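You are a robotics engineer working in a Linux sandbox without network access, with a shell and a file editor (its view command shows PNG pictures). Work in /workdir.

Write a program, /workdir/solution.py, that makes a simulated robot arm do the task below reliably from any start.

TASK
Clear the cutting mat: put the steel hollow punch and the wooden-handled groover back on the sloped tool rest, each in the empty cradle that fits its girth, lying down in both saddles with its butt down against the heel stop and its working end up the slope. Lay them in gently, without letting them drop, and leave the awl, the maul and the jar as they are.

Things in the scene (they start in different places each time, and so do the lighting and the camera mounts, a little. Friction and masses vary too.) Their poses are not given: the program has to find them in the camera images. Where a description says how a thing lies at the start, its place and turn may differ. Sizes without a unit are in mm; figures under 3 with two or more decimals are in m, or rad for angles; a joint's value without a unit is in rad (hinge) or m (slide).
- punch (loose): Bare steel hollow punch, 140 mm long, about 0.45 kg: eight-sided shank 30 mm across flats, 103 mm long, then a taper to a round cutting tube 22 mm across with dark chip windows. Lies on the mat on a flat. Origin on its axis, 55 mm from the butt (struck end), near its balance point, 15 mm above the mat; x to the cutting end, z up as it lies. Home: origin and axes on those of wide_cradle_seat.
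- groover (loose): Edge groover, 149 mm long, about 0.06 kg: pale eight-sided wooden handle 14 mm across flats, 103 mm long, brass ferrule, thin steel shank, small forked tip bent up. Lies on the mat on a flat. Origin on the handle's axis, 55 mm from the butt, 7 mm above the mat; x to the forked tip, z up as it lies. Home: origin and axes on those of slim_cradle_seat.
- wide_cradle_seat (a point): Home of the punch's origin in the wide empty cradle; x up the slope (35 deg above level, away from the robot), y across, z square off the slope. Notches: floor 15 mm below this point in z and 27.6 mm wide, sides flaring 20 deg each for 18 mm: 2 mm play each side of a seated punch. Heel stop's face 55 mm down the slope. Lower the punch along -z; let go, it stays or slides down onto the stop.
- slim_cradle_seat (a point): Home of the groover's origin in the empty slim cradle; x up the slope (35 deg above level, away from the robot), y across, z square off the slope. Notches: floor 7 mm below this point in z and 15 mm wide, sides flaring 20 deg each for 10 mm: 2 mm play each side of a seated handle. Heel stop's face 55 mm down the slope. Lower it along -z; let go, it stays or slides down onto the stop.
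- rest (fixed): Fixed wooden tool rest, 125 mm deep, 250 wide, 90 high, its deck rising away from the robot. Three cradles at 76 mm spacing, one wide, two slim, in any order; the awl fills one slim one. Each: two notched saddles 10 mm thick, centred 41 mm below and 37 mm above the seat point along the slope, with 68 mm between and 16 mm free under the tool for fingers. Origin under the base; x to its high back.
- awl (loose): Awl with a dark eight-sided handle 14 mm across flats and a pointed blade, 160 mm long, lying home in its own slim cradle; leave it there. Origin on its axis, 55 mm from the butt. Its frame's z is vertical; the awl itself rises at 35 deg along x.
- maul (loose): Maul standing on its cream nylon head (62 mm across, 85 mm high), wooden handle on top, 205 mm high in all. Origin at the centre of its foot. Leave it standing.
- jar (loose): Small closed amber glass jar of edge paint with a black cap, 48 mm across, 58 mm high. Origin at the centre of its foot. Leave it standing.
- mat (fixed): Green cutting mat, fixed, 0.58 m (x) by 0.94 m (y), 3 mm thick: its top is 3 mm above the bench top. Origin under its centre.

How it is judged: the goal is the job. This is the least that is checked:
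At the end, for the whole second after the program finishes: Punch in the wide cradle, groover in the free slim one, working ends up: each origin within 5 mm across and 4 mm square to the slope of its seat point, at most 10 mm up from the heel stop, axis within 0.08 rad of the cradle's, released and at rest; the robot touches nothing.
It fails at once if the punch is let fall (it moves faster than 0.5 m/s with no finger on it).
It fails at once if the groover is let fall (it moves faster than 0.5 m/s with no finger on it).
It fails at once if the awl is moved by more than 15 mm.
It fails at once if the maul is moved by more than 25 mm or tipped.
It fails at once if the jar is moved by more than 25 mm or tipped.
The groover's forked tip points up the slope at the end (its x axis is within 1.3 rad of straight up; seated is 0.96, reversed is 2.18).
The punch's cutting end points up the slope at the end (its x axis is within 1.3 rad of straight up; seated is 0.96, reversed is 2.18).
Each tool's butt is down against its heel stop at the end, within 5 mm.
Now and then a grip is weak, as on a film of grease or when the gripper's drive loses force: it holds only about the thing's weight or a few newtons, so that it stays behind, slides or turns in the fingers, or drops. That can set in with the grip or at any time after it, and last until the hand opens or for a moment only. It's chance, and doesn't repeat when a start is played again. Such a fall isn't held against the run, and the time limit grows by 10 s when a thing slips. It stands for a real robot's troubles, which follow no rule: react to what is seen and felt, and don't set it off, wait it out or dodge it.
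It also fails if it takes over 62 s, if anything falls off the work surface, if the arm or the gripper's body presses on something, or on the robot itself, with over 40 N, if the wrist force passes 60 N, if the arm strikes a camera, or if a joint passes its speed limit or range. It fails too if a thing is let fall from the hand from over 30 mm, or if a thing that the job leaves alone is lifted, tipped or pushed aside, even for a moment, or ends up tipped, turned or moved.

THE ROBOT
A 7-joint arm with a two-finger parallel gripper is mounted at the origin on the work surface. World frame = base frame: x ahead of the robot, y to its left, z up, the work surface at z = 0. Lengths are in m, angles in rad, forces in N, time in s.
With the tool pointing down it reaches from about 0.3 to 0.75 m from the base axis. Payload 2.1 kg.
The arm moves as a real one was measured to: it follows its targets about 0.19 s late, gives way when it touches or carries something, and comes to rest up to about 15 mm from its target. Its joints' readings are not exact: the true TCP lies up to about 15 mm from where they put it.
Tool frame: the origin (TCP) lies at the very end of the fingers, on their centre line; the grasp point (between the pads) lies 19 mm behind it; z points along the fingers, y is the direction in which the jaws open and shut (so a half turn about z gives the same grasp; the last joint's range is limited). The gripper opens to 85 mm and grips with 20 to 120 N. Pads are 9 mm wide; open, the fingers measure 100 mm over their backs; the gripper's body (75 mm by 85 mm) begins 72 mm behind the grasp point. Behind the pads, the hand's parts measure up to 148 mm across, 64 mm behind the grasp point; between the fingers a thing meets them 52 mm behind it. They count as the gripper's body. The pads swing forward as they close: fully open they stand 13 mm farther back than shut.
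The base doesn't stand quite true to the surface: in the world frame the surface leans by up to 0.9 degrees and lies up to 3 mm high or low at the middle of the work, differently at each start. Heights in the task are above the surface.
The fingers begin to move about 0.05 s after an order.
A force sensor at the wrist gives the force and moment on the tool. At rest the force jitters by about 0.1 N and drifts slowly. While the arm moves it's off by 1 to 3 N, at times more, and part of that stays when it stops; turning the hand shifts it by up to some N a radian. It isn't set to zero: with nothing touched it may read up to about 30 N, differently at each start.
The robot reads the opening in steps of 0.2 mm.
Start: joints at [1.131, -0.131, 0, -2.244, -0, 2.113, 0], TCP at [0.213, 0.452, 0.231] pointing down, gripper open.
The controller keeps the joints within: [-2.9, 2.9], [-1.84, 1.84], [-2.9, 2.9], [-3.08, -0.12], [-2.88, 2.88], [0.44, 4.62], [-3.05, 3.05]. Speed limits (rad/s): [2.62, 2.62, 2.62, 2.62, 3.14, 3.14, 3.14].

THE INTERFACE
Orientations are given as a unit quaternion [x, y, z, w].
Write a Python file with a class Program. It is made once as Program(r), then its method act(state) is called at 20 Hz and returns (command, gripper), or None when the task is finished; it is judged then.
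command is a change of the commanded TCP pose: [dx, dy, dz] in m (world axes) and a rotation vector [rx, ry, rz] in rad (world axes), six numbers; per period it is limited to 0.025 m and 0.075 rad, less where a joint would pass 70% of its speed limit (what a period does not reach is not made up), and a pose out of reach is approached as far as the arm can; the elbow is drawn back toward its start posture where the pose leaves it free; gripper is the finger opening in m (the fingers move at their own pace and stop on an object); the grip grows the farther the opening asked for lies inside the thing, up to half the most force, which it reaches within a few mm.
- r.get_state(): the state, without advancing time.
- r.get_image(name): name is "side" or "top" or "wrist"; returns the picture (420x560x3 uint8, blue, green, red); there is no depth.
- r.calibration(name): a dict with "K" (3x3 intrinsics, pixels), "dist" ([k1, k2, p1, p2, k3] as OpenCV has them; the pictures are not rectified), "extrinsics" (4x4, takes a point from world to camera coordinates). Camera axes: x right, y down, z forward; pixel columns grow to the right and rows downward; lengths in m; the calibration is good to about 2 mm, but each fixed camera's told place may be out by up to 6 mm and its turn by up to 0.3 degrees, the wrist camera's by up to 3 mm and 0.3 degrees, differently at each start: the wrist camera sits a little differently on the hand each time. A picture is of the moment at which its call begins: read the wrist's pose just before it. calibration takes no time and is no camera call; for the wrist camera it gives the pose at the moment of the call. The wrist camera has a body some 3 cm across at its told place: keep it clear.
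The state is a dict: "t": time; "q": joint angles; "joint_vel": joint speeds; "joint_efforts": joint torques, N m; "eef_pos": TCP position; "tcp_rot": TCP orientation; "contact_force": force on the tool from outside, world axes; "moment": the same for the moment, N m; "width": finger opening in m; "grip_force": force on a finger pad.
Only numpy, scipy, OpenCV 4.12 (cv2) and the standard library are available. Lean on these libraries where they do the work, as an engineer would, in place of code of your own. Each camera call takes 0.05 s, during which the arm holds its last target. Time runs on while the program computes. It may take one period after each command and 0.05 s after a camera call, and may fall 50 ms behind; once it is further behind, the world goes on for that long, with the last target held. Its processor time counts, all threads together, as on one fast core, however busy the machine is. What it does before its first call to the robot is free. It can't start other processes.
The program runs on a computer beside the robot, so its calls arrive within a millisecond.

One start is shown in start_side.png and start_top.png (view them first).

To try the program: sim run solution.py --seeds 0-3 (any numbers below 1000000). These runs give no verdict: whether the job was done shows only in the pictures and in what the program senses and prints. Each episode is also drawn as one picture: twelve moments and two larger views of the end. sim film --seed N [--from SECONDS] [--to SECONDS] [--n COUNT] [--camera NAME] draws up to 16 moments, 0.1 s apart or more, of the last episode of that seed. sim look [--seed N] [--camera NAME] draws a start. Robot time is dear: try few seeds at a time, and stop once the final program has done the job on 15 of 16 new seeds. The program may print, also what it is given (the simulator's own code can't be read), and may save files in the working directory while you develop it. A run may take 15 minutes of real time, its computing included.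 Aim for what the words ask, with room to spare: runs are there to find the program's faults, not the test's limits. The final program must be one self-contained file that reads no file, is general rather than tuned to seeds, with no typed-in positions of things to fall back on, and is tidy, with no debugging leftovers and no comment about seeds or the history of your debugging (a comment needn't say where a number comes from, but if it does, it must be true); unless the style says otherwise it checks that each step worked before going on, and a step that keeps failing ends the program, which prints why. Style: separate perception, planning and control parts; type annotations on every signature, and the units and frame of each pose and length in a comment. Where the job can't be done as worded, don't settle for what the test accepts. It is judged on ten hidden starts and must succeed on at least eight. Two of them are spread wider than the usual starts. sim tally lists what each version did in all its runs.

```bash
cd /workdir; ls -la; sim --help; nproc; python3 -V
```

View /workdir/start_side.png

View /workdir/start_top.png

```text
total 572
drwxr-xr-x  3 agent agent   4096 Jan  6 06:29 .
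drwxr-xr-x 23 root  root    4096 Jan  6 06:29 ..
drwxr-xr-x  2 agent agent   4096 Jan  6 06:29 pics
-rw-r--r--  1 agent agent 295019 Jan  1  1970 start_side.png
-rw-r--r--  1 agent agent 274018 Jan  1  1970 start_top.png
usage: sim [-h] {run,look,film,tally} ...

positional arguments:
  {run,look,film,tally}

options:
  -h, --help            show this help message and exit
4
Python 3.13.15
```

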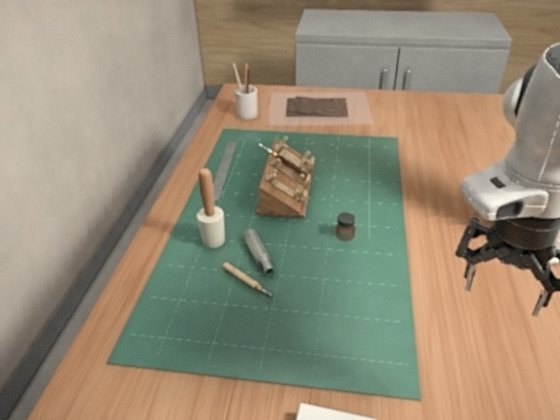

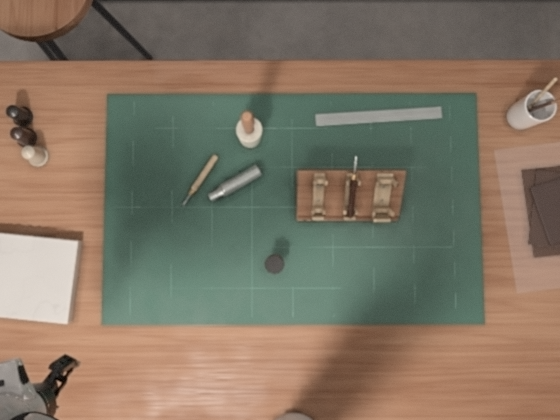

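```bash
cd /workdir; for c in run look film tally; do sim $c --help; done; ls pics; python3 -c "import cv2,scipy,numpy;print(cv2.__version__,scipy.__version__,numpy.__version__)"; pip list 2>/dev/null
```

```bash
cd /workdir; time sim look --seed 1 --camera top; sim look --seed 1 --camera wrist; sim look --seed 2; ls pics
```

```text
usage: sim run [-h] [--seeds SEEDS] [--film] program

positional arguments:
  program

options:
  -h, --help     show this help message and exit
  --seeds SEEDS
  --film
usage: sim look [-h] [--seed SEED] [--camera CAMERA]

options:
  -h, --help       show this help message and exit
  --seed SEED
  --camera CAMERA
usage: sim film [-h] [--seed SEED] [--from START] [--to STOP] [--n N]
                [--camera CAMERA]

options:
  -h, --help       show this help message and exit
  --seed SEED
  --from START
  --to STOP
  --n N
  --camera CAMERA
usage: sim tally [-h] [program]

positional arguments:
  program

options:
  -h, --help  show this help message and exit
4.12.0 1.16.1 2.3.5
```

```text
picture: /workdir/pics/look_1.png
picture: /workdir/pics/look_2.png
picture: /workdir/pics/look_3.png
look_1.png
look_2.png
look_3.png

real	0m1.689s
user	0m0.026s
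sys	0m0.004s
```

View /workdir/pics/look_1.png

View /workdir/pics/look_2.png

View /workdir/pics/look_3.png

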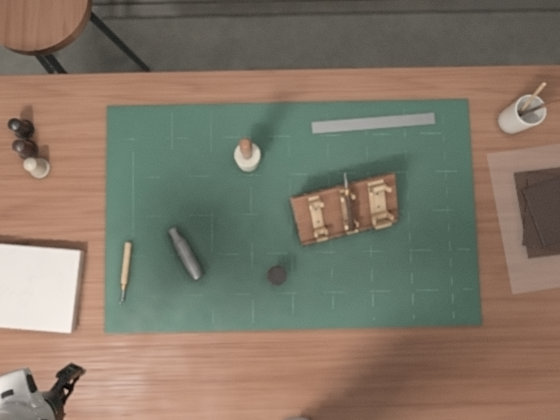

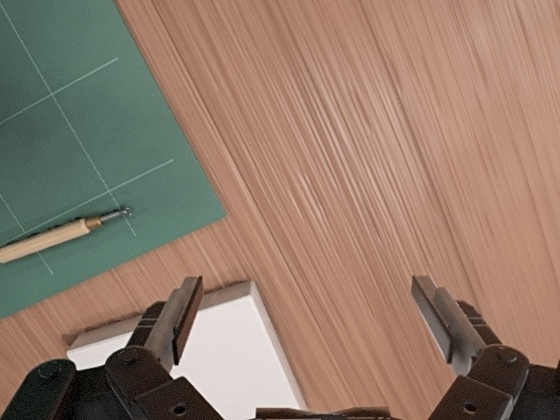

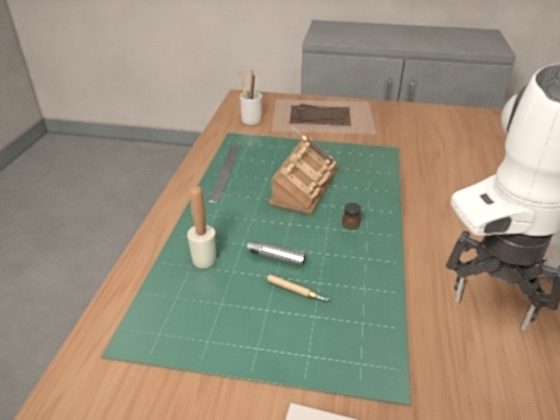

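```bash
cd /workdir; mkdir -p dev data; cat > dev/probe0.py <<'E'
import numpy as np, cv2, pickle, time, os
class Program:
    def __init__(s,r):
        s.r=r
        d={'state':r.get_state()}
        for n in ('top','side','wrist'):
            d[n]=(r.get_image(n),r.calibration(n))
        np.set_printoptions(precision=4,suppress=True)
        print(d['state'])
        for n in ('top','side','wrist'):
            c=d[n][1]; print(n,c['K'],c['dist'],np.linalg.inv(c['extrinsics']))
        pickle.dump(d,open('/workdir/data/p0_%d.pkl'%len(os.listdir('/workdir/data')),'wb'))
    def act(s,st): return None
E
time sim run dev/probe0.py --seeds 0; ls data pics
for s in 3 4 5 6 7 8 9 10 11 12 13 14; do sim look --seed $s --camera top; done
```

```text
seed 0: ran (1.45 s)
  peaks (forces smoothed over 0.04 s; joint_speed as a share of its limit): {'wrist_N': 0.04, 'joint_speed': 0.0}
  printed:
    {'t': 0.0, 'q': array([ 1.131 , -0.1293,  0.    , -2.2438, -0.    ,  2.1125,  0.    ]), 'joint_vel': array([-0.0028, -0.001 , -0.0024, -0.0001,  0.0012,  0.0047,  0.0006]), 'joint_efforts': array([ -0.1125, -26.9933,  -0.251 ,  23.23  ,   0.6814,   2.4092,
             0.0656]), 'eef_pos': array([0.2128, 0.4522, 0.2304]), 'tcp_rot': array([ 0.8443,  0.5358, -0.0008,  0.0005]), 'contact_force': array([  3.3969,   6.5264, -10.9315]), 'moment': array([ 0.1533, -0.2048, -0.076 ]), 'grip_force': 0.0, 'width': 0.08543200000000001}
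    top [[489.6953   0.     267.0144]
     [  0.     489.6953 208.1802]
     [  0.       0.       1.    ]] [-0.0078  0.      0.      0.      0.    ] [[-0.0074 -0.9965  0.0836  0.4805]
     [-1.      0.0078  0.0056  0.0463]
     [-0.0062 -0.0835 -0.9965  1.2202]
     [ 0.      0.      0.      1.    ]]
    side [[487.396    0.     281.3641]
     [  0.     487.396  209.3048]
     [  0.       0.       1.    ]] [0.0123 0.     0.     0.     0.    ] [[-0.9862 -0.1098  0.1241  0.4348]
     [-0.165   0.58   -0.7977  0.9677]
     [ 0.0156 -0.8072 -0.5901  0.7561]
     [ 0.      0.      0.      1.    ]]
    wrist [[431.4078   0.     288.1115]
     [  0.     431.4078 198.5361]
     [  0.       0.       1.    ]] [-0.0673  0.      0.      0.      0.    ] [[-0.9051  0.4064  0.1253  0.1866]
     [ 0.4253  0.8644  0.2683  0.3727]
     [ 0.0007  0.2961 -0.9552  0.4016]
     [ 0.      0.      0.      1.    ]]
1 run
data:
p0_0.pkl

pics:
look_1.png
look_2.png
look_3.png
picture: /workdir/pics/look_4.png
picture: /workdir/pics/look_5.png
picture: /workdir/pics/look_6.png
picture: /workdir/pics/look_7.png
picture: /workdir/pics/look_8.png
picture: /workdir/pics/look_9.png
picture: /workdir/pics/look_10.png
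picture: /workdir/pics/look_11.png
picture: /workdir/pics/look_12.png
picture: /workdir/pics/look_13.png
picture: /workdir/pics/look_14.png
picture: /workdir/pics/look_15.png

real	0m2.592s
user	0m0.027s
sys	0m0.004s
```

```bash
cd /workdir; python3 -c "
import cv2,numpy as np
I=[cv2.imread(f'pics/look_{i}.png')[60:360,70:520] for i in range(4,16)]
cv2.imwrite('m.png',np.vstack([np.hstack(I[i*3:i*3+3]) for i in range(4)]))"; ls pics
```

View /workdir/m.png

```text
look_1.png
look_10.png
look_11.png
look_12.png
look_13.png
look_14.png
look_15.png
look_2.png
look_3.png
look_4.png
look_5.png
look_6.png
look_7.png
look_8.png
look_9.png
```

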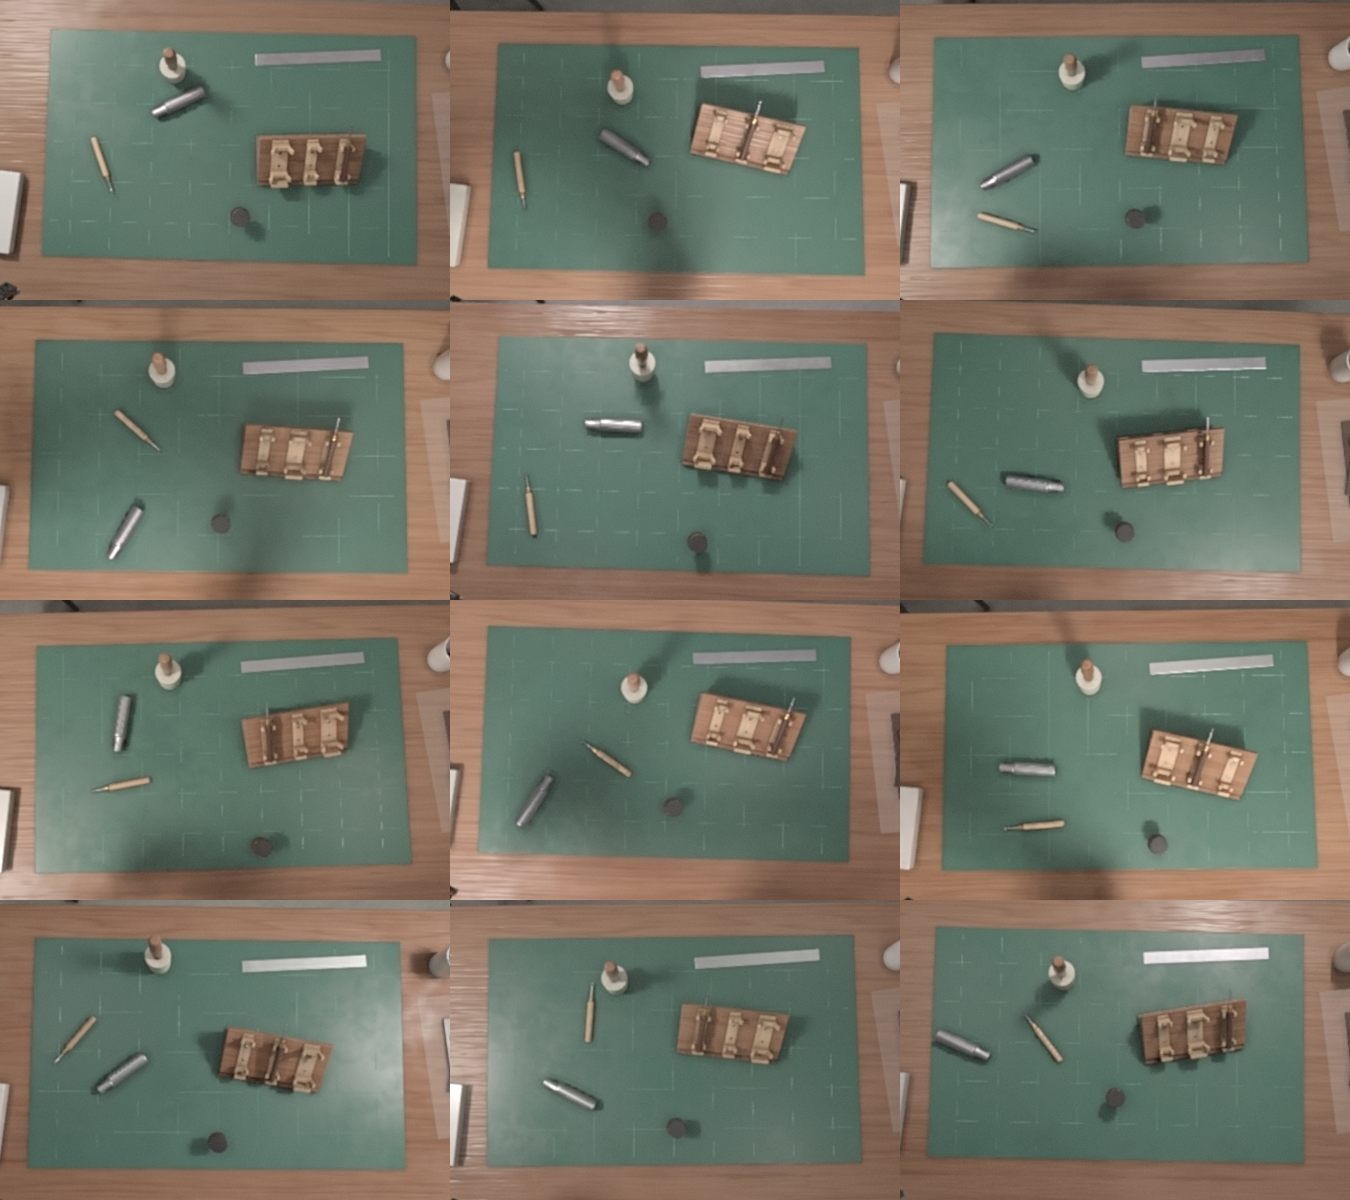

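```bash
cd /workdir; cat > dev/lib.py <<'E'
import numpy as np, cv2, pickle
from scipy.spatial.transform import Rotation as Rot
np.set_printoptions(precision=4,suppress=True,linewidth=160)
def back(cal,uv,z):
    T=np.linalg.inv(cal['extrinsics']); n=cv2.undistortPoints(np.array(uv,float).reshape(-1,1,2),np.array(cal['K']),np.array(cal['dist'])).reshape(-1,2)
    d=np.c_[n,np.ones(len(n))]@T[:3,:3].T
    return T[:3,3]+d*((z-T[2,3])/d[:,2])[:,None]
def fk(q,tcp=0.0):
    a=[0,0,0,.0825,-.0825,0,.088];d=[.333,0,.316,0,.384,0,0];al=np.array([0,-1,1,1,-1,1,1])*np.pi/2
    T=np.eye(4)
    for i in range(7):
        ca,sa,c,s=np.cos(al[i]),np.sin(al[i]),np.cos(q[i]),np.sin(q[i])
        T=T@np.array([[c,-s,0,a[i]],[s*ca,c*ca,-sa,-sa*d[i]],[s*sa,c*sa,ca,ca*d[i]],[0,0,0,1]])
    T[:3,3]+=T[:3,2]*(.107+tcp); return T
E
python3 -c "
import sys;sys.path.insert(0,'dev')
from lib import *
d=pickle.load(open('data/p0_0.pkl','rb'));s=d['state']
T=fk(s['q']);print(T,T[:3,:3].T@(s['eef_pos']-T[:3,3]),Rot.from_quat(s['tcp_rot']).as_matrix())
H=np.eye(4);H[:3,:3]=Rot.from_quat(s['tcp_rot']).as_matrix();H[:3,3]=s['eef_pos']
print(np.linalg.inv(H)@np.linalg.inv(d['wrist'][1]['extrinsics']))
c=d['top'][1]
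print(back(c,[[351,196]],.07),back(c,[[260,171],[210,197],[216,156],[185,204],[250,133],[107,94],[102,324],[484,324],[477,94]],.01))
cv2.imwrite('m.png',np.hstack([cv2.resize(d['top'][0][140:240,280:420],None,fx=5,fy=5,interpolation=cv2.INTER_CUBIC),cv2.resize(d['side'][0][130:230,230:340],None,fx=5,fy=5,interpolation=cv2.INTER_CUBIC)]))
"
```

View /workdir/m.png

```text
[[ 0.4258  0.9048 -0.0008  0.2129]
 [ 0.9048 -0.4258 -0.0018  0.4526]
 [-0.002   0.     -1.      0.4218]
 [ 0.      0.      0.      1.    ]] [ 0.     -0.      0.1914] [[ 0.4258  0.9048 -0.0008]
 [ 0.9048 -0.4258 -0.0018]
 [-0.002   0.     -1.    ]]
[[-0.0005  0.9546  0.298  -0.0835]
 [-1.     -0.0003 -0.0008  0.0101]
 [-0.0007 -0.298   0.9546 -0.1711]
 [ 0.      0.      0.      1.    ]]
[[ 0.6043 -0.1456  0.07  ]] [[ 0.6753  0.0699  0.01  ]
 [ 0.6111  0.1947  0.01  ]
 [ 0.7142  0.1799  0.01  ]
 [ 0.5941  0.2568  0.01  ]
 [ 0.772   0.0945  0.01  ]
 [ 0.876   0.4571  0.01  ]
 [ 0.3016  0.4578  0.01  ]
 [ 0.2955 -0.472   0.01  ]
 [ 0.8674 -0.4797  0.01  ]]
```

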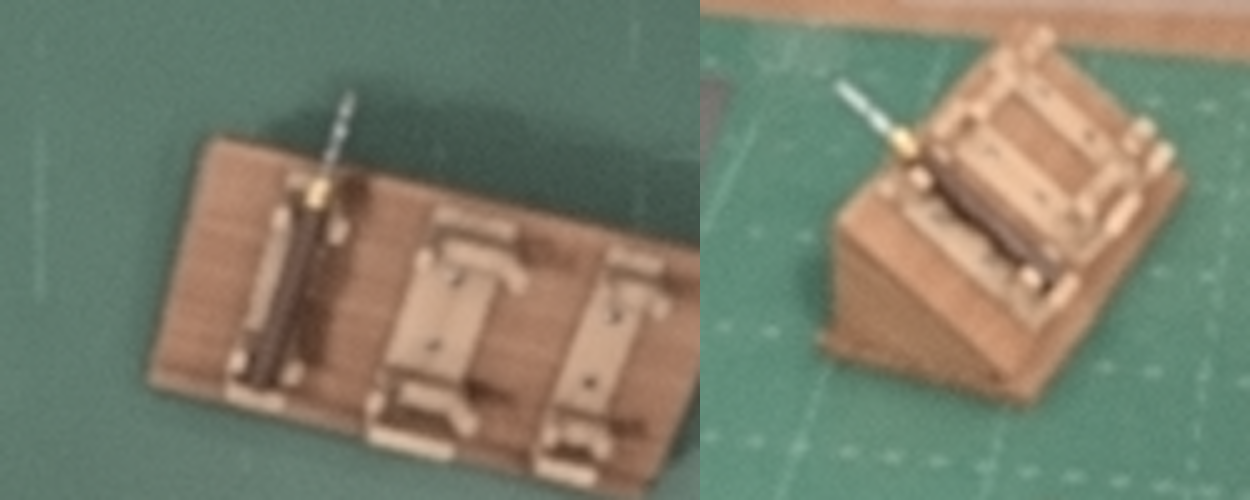

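```bash
cd /workdir; python3 -c "
import sys;sys.path.insert(0,'dev')
from lib import *
d=pickle.load(open('data/p0_0.pkl','rb'));cv2.imwrite('m.png',np.hstack([d['top'][0],d['side'][0]]))"
```

View /workdir/m.png

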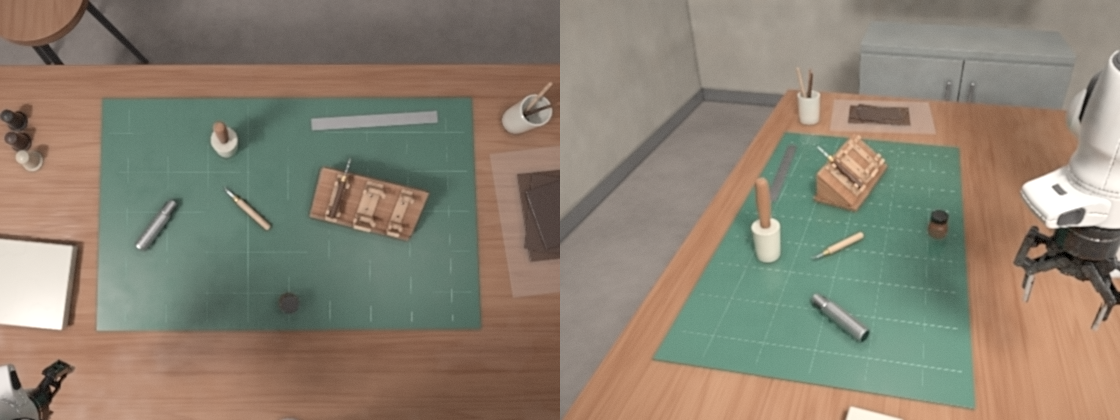

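```bash
cd /workdir; cat > dev/probe1.py <<'E'
import sys;sys.path.insert(0,'/workdir/dev')
from lib import *
def down(yaw,tilt=0): return Rot.from_euler('z',yaw)*Rot.from_euler('y',-tilt)*Rot.from_euler('x',np.pi)
class Program:
    def __init__(s,r):
        s.r=r; s.st=r.get_state(); s.p=s.st['eef_pos'].copy(); s.R=Rot.from_quat(s.st['tcp_rot']); s.g=.085
        s.log=[];s.shots=[]; s.gen=s.main()
    def act(s,st):
        s.st=st
        try: p,R=next(s.gen)
        except StopIteration:
            pickle.dump((s.log,s.shots),open('/workdir/data/p1.pkl','wb')); return None
        c=np.r_[p-s.p,(R*s.R.inv()).as_rotvec()]; s.p=p.copy();s.R=R
        s.log.append((st,p.copy(),R.as_quat(),s.g)); return c,s.g
    def move(s,p,R,v=.3,w=1.,wait=.6):
        p0,R0=s.p.copy(),s.R; rv=(R*R0.inv()).as_rotvec()
        n=int(max(np.linalg.norm(p-p0)/v,np.linalg.norm(rv)/w,.2)*1.5*20)+1
        for i in range(1,n+1):
            u=i/n;u=u*u*(3-2*u); yield p0+u*(p-p0),Rot.from_rotvec(rv*u)*R0
        yield from s.wait(wait)
        print(round(s.st['t'],2),'err',(s.st['eef_pos']-p)*1e3,(Rot.from_quat(s.st['tcp_rot'])*R.inv()).as_rotvec(),s.st['q'],s.st['contact_force'])
    def wait(s,t):
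        for i in range(int(t*20)): yield s.p,s.R
    def shot(s,cams=('wrist',)):
        for n in cams:
            st=s.r.get_state();c=s.r.calibration(n);s.shots.append((n,st,c,s.r.get_image(n)))
    def main(s):
        c=s.r.calibration('top')
        P=back(c,[[175,202],[139,246],[269,228],[227,188]],.012)
        rest=back(c,[[369,203]],.06)[0]; e=back(c,[[310,216],[409,240]],.005); ry=np.arctan2(*(e[0]-e[1])[1::-1])-np.pi/2
        print(P,rest,ry)
        s.shot()
        for a,b in ((2,3),):
            d=P[b]-P[a];d/=np.linalg.norm(d);o=P[a]+d*.055;yaw=np.arctan2(d[1],d[0])
            yield from s.move(np.r_[o[:2],.23],down(yaw)); s.shot()
            yield from s.move(np.r_[o[:2],.08],down(yaw)); s.shot(('wrist','side','top'))
            for g in (.05,.03,.014,0):
                s.g=g; yield from s.wait(.6); s.shot()
            s.g=.085
            yield from s.move(np.r_[o[:2],.23],down(yaw),wait=0)
        yield from s.move(np.r_[rest[:2],.23],down(ry)); s.shot()
        t=np.radians(35);Rz=Rot.from_euler('z',ry);nz=Rz.apply([-np.sin(t),0,np.cos(t)]);ny=Rz.apply([0,1,0]);nx=np.cross(ny,nz)
        yield from s.move(rest+nz*.16,down(ry,t)); s.shot()
        yield from s.move(rest+nz*.09+nx*.02,down(ry,t)); s.shot(('wrist','side','top'))
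        yield from s.move(rest+nz*.09+nx*.02+ny*.076,down(ry,t)); s.shot()
        yield from s.move(rest+nz*.09+nx*.02-ny*.076,down(ry,t)); s.shot()
        yield from s.move(rest+nz*.12+nx*.05,down(ry,0)); s.shot()
        yield from s.move(rest+[0,.05,.14],down(ry-1.4,.4)); s.shot()
        yield from s.move(rest+[0,.05,.2],down(0),wait=0)
        a,b=0,1
        d=P[b]-P[a];d/=np.linalg.norm(d);o=P[a]+d*.055;yaw=np.arctan2(d[1],d[0])
        yield from s.move(np.r_[o[:2],.23],down(yaw/2),wait=0)
        yield from s.move(np.r_[o[:2],.10],down(yaw)); s.shot()
        for k in range(6):
            yield from s.move(s.p+[0,.002,0],s.R,wait=.3)
E
sim run dev/probe1.py --seeds 0; ls pics
```

```text
seed 0: ran (32.75 s)
  peaks (forces smoothed over 0.04 s; joint_speed as a share of its limit): {'wrist_N': 1.93, 'joint_speed': 0.7}
  printed:
    [[0.5991 0.2814 0.012 ]
     [0.4908 0.3694 0.012 ]
     [0.5328 0.0486 0.012 ]
     [0.633  0.1522 0.012 ]] [ 0.5883 -0.1897  0.06  ] -0.2465965626094464
    3.25 err [-1.1865 -1.8761 -3.1953] [-0.0108 -0.0146 -0.0084] [ 0.449   0.0904 -0.301  -1.9975  0.016   2.0966 -0.6523] [  3.736    6.3823 -11.0134]
    4.7 err [-2.6152 -2.3512 -6.2086] [-0.0151  0.0127 -0.0109] [ 0.318   0.3189 -0.1668 -2.1074  0.0585  2.4062 -0.6759] [  3.4156   6.399  -10.9608]
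    8.25 err [  5.4035   4.0073 -26.3355] [ 0.0179 -0.0104  0.0084] [ 0.2101  0.1308 -0.0604 -2.0018  0.0287  2.145  -0.6756] [ 4.0386  5.8174 -9.7548]
    10.45 err [-2.0659 -0.9877 -3.2632] [-0.0139 -0.0083  0.0165] [-0.129   0.2096 -0.195  -1.8375  0.0338  2.0554 -0.105 ] [  3.9165   6.0196 -11.0348]
    12.05 err [ 1.3693 -1.0072 -6.0521] [ 0.0025  0.0197 -0.0079] [-0.1359 -0.232  -0.1915 -2.7861  0.0829  3.148  -0.1651] [  3.978    5.864  -10.6998]
    13.1 err [-25.4285  10.7337  12.6647] [ 0.0215  0.0113 -0.0027] [ 0.4584 -0.0986 -0.7427 -2.7075  0.249   3.2313 -0.3022] [  4.0447   6.0663 -10.5129]
    14.25 err [-32.4108 -29.3789  16.377 ] [0.0103 0.0107 0.0077] [-0.0889 -0.0765 -0.1214 -2.7073  0.2005  3.2312 -0.1767] [  3.8676   5.937  -10.3068]
    15.7 err [-21.0738   7.5072  19.0332] [-0.0074 -0.0048 -0.0116] [ 0.7941 -0.1579 -1.2457 -2.6659  0.2277  3.2231 -0.471 ] [  4.0537   5.9102 -10.4407]
    17.3 err [-20.2067   5.9099  15.9791] [-0.0091 -0.0185  0.0119] [ 0.1919  0.0967 -0.5181 -2.0662  0.0547  2.17   -0.1194] [  3.7188   5.8214 -10.8093]
    20.15 err [-21.1148  11.8799  15.8422] [ 0.0093 -0.0078  0.0127] [ 0.1125  0.1189 -0.1776 -2.0252 -0.433   2.1062  1.8017] [  3.4326   5.0647 -10.4334]
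    22.75 err [-22.2049   5.0323  16.6371] [-0.0212 -0.0249 -0.0532] [-0.1126  0.0537 -0.1163 -1.9128 -0.0105  1.9948 -0.1712] [  3.9172   6.1503 -10.725 ]
    25.05 err [-25.6091  -0.8188  18.3263] [ 0.0245  0.0034 -0.0541] [ 0.3101  0.1998  0.2339 -1.796  -0.0259  2.0006 -0.6255] [  3.3938   7.1391 -11.2661]
    27.5 err [-20.8388   7.117   19.4441] [-0.0014  0.0281 -0.0211] [ 0.3715  0.3855  0.1814 -1.8668 -0.0684  2.2208 -1.8551] [  2.6744   6.5752 -10.5623]
    28.2 err [-20.2127   4.5526  18.3268] [-0.0127  0.0208 -0.0157] [ 0.4086  0.3855  0.145  -1.8668 -0.0684  2.2231 -1.8574] [  2.281    6.3535 -10.9085]
    28.85 err [-20.6794   3.5433  17.6576] [-0.0156  0.0192 -0.0148] [ 0.4375  0.3855  0.1166 -1.8668 -0.0591  2.2246 -1.8615] [  2.705    6.3584 -10.8019]
    29.5 err [-21.5009   2.9926  17.2507] [-0.0158  0.0192 -0.0147] [ 0.4603  0.3855  0.0948 -1.8668 -0.049   2.2255 -1.8654] [  2.5873   6.4455 -10.7512]
    30.15 err [-22.302    2.4221  17.0212] [-0.0159  0.0191 -0.0147] [ 0.4782  0.3855  0.0781 -1.8667 -0.0413  2.2261 -1.8678] [  2.5295   6.1239 -10.7216]
    30.8 err [-22.4507   2.2536  17.659 ] [-0.0152  0.0178 -0.0145] [ 0.4925  0.3855  0.0654 -1.8648 -0.0353  2.2261 -1.8692] [  2.5747   6.2028 -10.8412]
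    31.45 err [-22.6252   2.0662  18.3169] [-0.0144  0.0165 -0.0142] [ 0.504   0.3855  0.0558 -1.863  -0.0307  2.2261 -1.87  ] [  2.7398   6.1254 -10.7622]
seed 0 drawn, picture: /workdir/pics/film_2_0.png
1 run
film_2_0.png
look_1.png
look_10.png
look_11.png
look_12.png
look_13.png
look_14.png
look_15.png
look_2.png
look_3.png
look_4.png
look_5.png
look_6.png
look_7.png
look_8.png
look_9.png
```

```bash
cd /workdir; python3 -c "
import sys;sys.path.insert(0,'dev')
from lib import *
log,sh=pickle.load(open('data/p1.pkl','rb'))
W=[s for s in sh if s[0]=='wrist'];print(len(W))
for i,s in enumerate(W):
  H=np.eye(4);H[:3,:3]=Rot.from_quat(s[1]['tcp_rot']).as_matrix();H[:3,3]=s[1]['eef_pos']
  print(i,s[1]['width'],(np.linalg.inv(H)@np.linalg.inv(s[2]['extrinsics']))[:3,3], np.linalg.norm(fk(s[1]['q'],.1914)[:3,3]-H[:3,3]))
  cv2.imwrite(f'data/w{i}.png',s[3])
I=[s[3] for s in W]
cv2.imwrite('m.png',np.vstack([np.hstack(I[1:4]),np.hstack(I[4:7])]))
cv2.imwrite('m2.png',np.vstack([np.hstack(I[7:10]),np.hstack(I[10:13]),np.hstack(I[13:15]+[[s[3] for s in sh if s[0]=='side'][1]])]))"
```

View /workdir/m.png

View /workdir/m2.png

```text
15
0 0.08543200000000001 [-0.0835  0.0101 -0.1711] 2.5999999999977173e-05
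1 0.08507 [-0.0835  0.0101 -0.1711] 2.6000000000097878e-05
2 0.08507 [-0.0835  0.0101 -0.1711] 2.6000000000113192e-05
3 0.049956 [-0.0835  0.0101 -0.1711] 2.5999999999956305e-05
4 0.030046 [-0.0835  0.0101 -0.1711] 2.5999999999958023e-05
5 0.013937000000000001 [-0.0835  0.0101 -0.1711] 2.59999999999721e-05
6 0.0 [-0.0835  0.0101 -0.1711] 2.5999999999974547e-05
7 0.08507 [-0.0835  0.0101 -0.1711] 2.6000000000030627e-05
8 0.08507 [-0.0835  0.0101 -0.1711] 2.5999999999848305e-05
9 0.08507 [-0.0835  0.0101 -0.1711] 2.6000000000213474e-05
10 0.08507 [-0.0835  0.0101 -0.1711] 2.6000000000058766e-05
11 0.08507 [-0.0835  0.0101 -0.1711] 2.600000000013342e-05
12 0.08507 [-0.0835  0.0102 -0.1711] 2.6000000000064112e-05
13 0.08507 [-0.0835  0.0101 -0.1711] 2.5999999999925422e-05
14 0.08507 [-0.0835  0.0101 -0.1711] 2.599999999997601e-05
```

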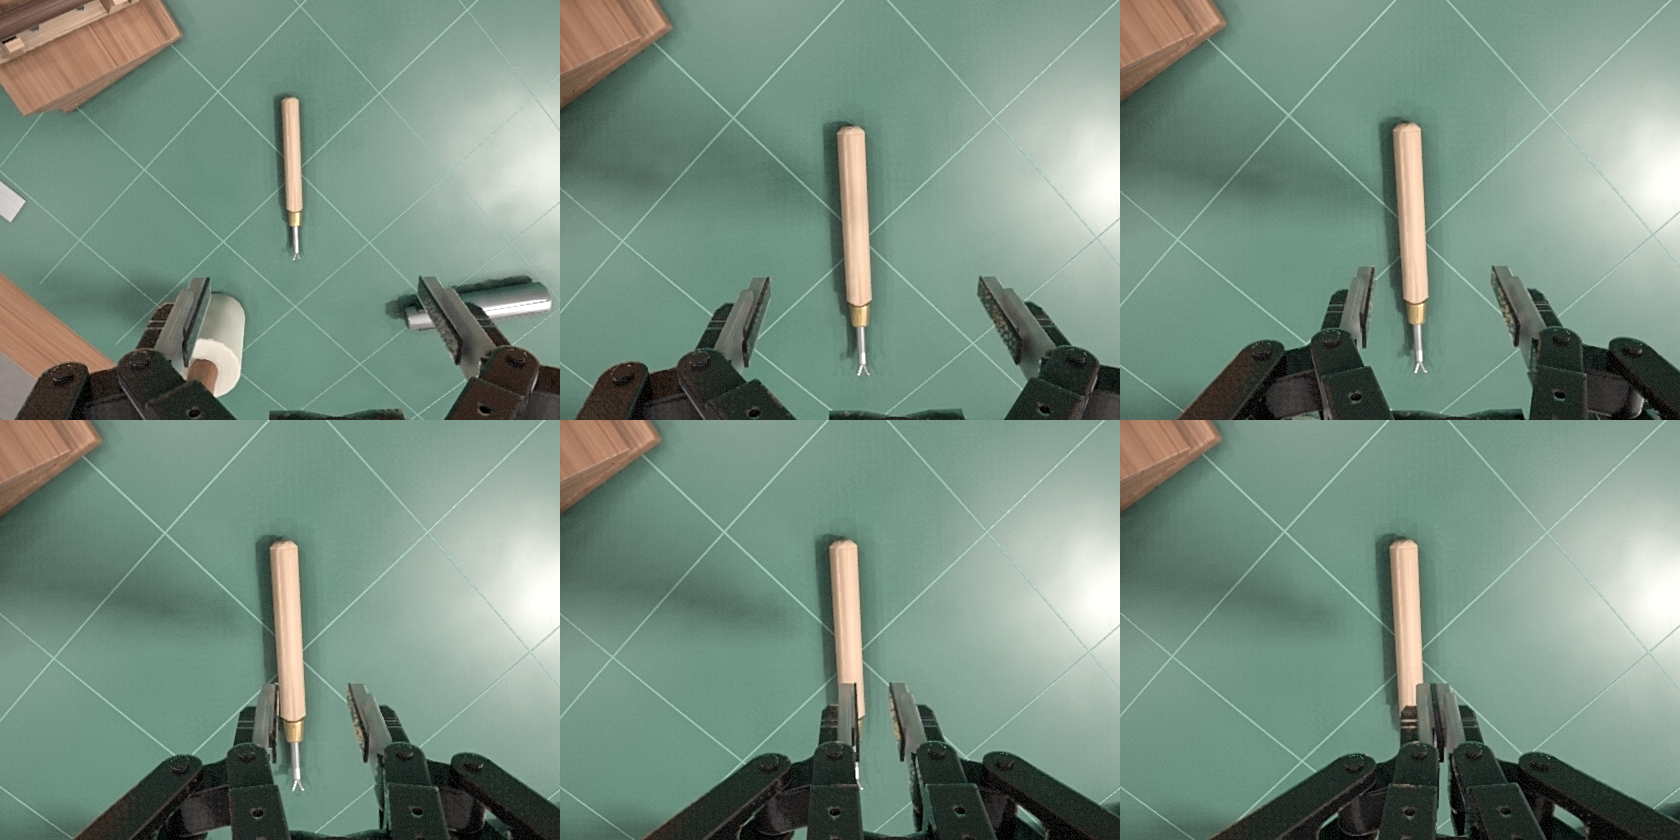

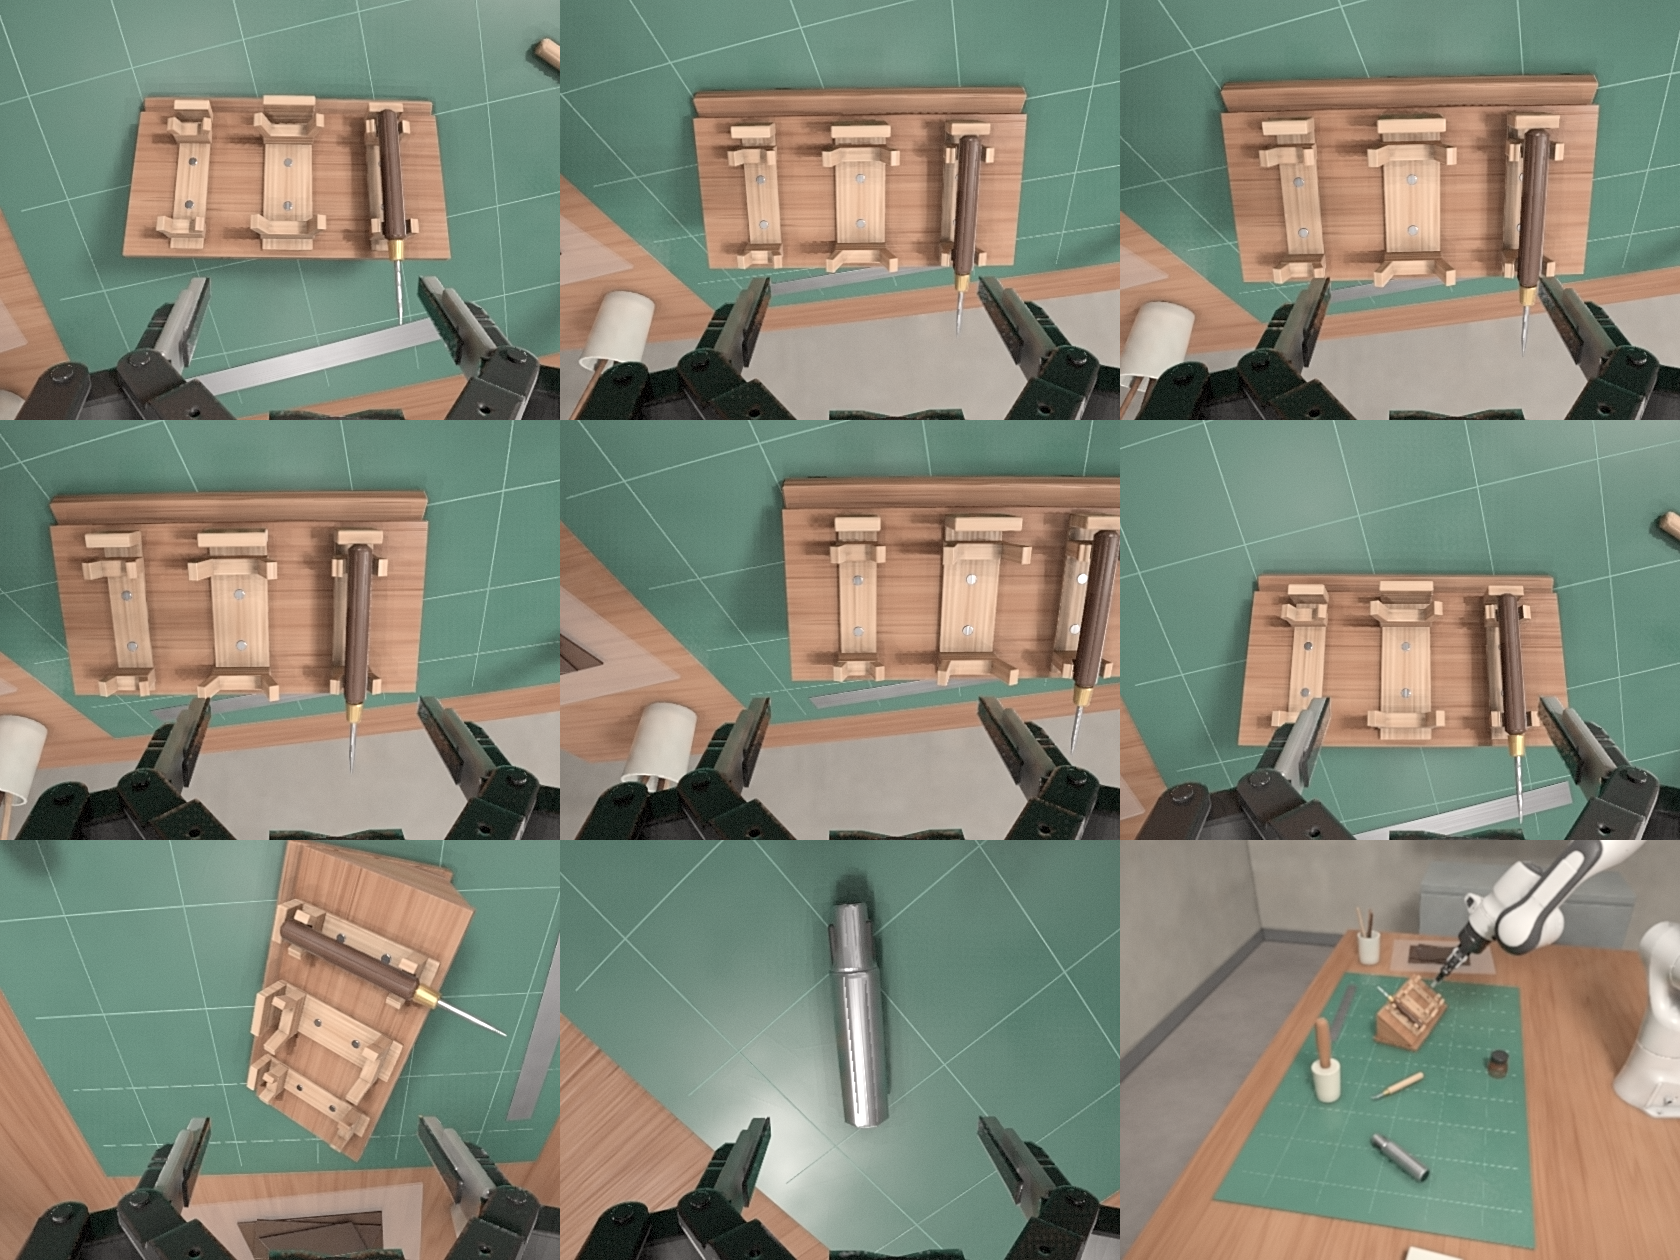

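```bash
cd /workdir; cat > dev/zoom.py <<'E'
import cv2,sys,numpy as np
def zoom(I,x0,y0,x1,y1,k):
    Z=cv2.resize(I[y0:y1,x0:x1],None,fx=k,fy=k,interpolation=cv2.INTER_CUBIC)
    for x in range((x0//20+1)*20,x1,20):
        X=int((x-x0+.5)*k);cv2.line(Z,(X,0),(X,8),(0,255,255));cv2.putText(Z,str(x),(X-12,20),0,.4,(0,255,255))
    for y in range((y0//20+1)*20,y1,20):
        Y=int((y-y0+.5)*k);cv2.line(Z,(0,Y),(8,Y),(0,255,255));cv2.putText(Z,str(y),(10,Y+4),0,.4,(0,255,255))
    return Z
if __name__=='__main__':
    cv2.imwrite(sys.argv[2],zoom(cv2.imread(sys.argv[1]),*map(int,sys.argv[3:])))
E
python3 dev/zoom.py data/w9.png a.png 90 60 490 310 4; python3 dev/zoom.py data/w13.png b.png 230 0 520 330 4;python3 dev/zoom.py data/w12.png c.png 100 140 460 340 4
```

View /workdir/a.png

View /workdir/b.png

View /workdir/c.png

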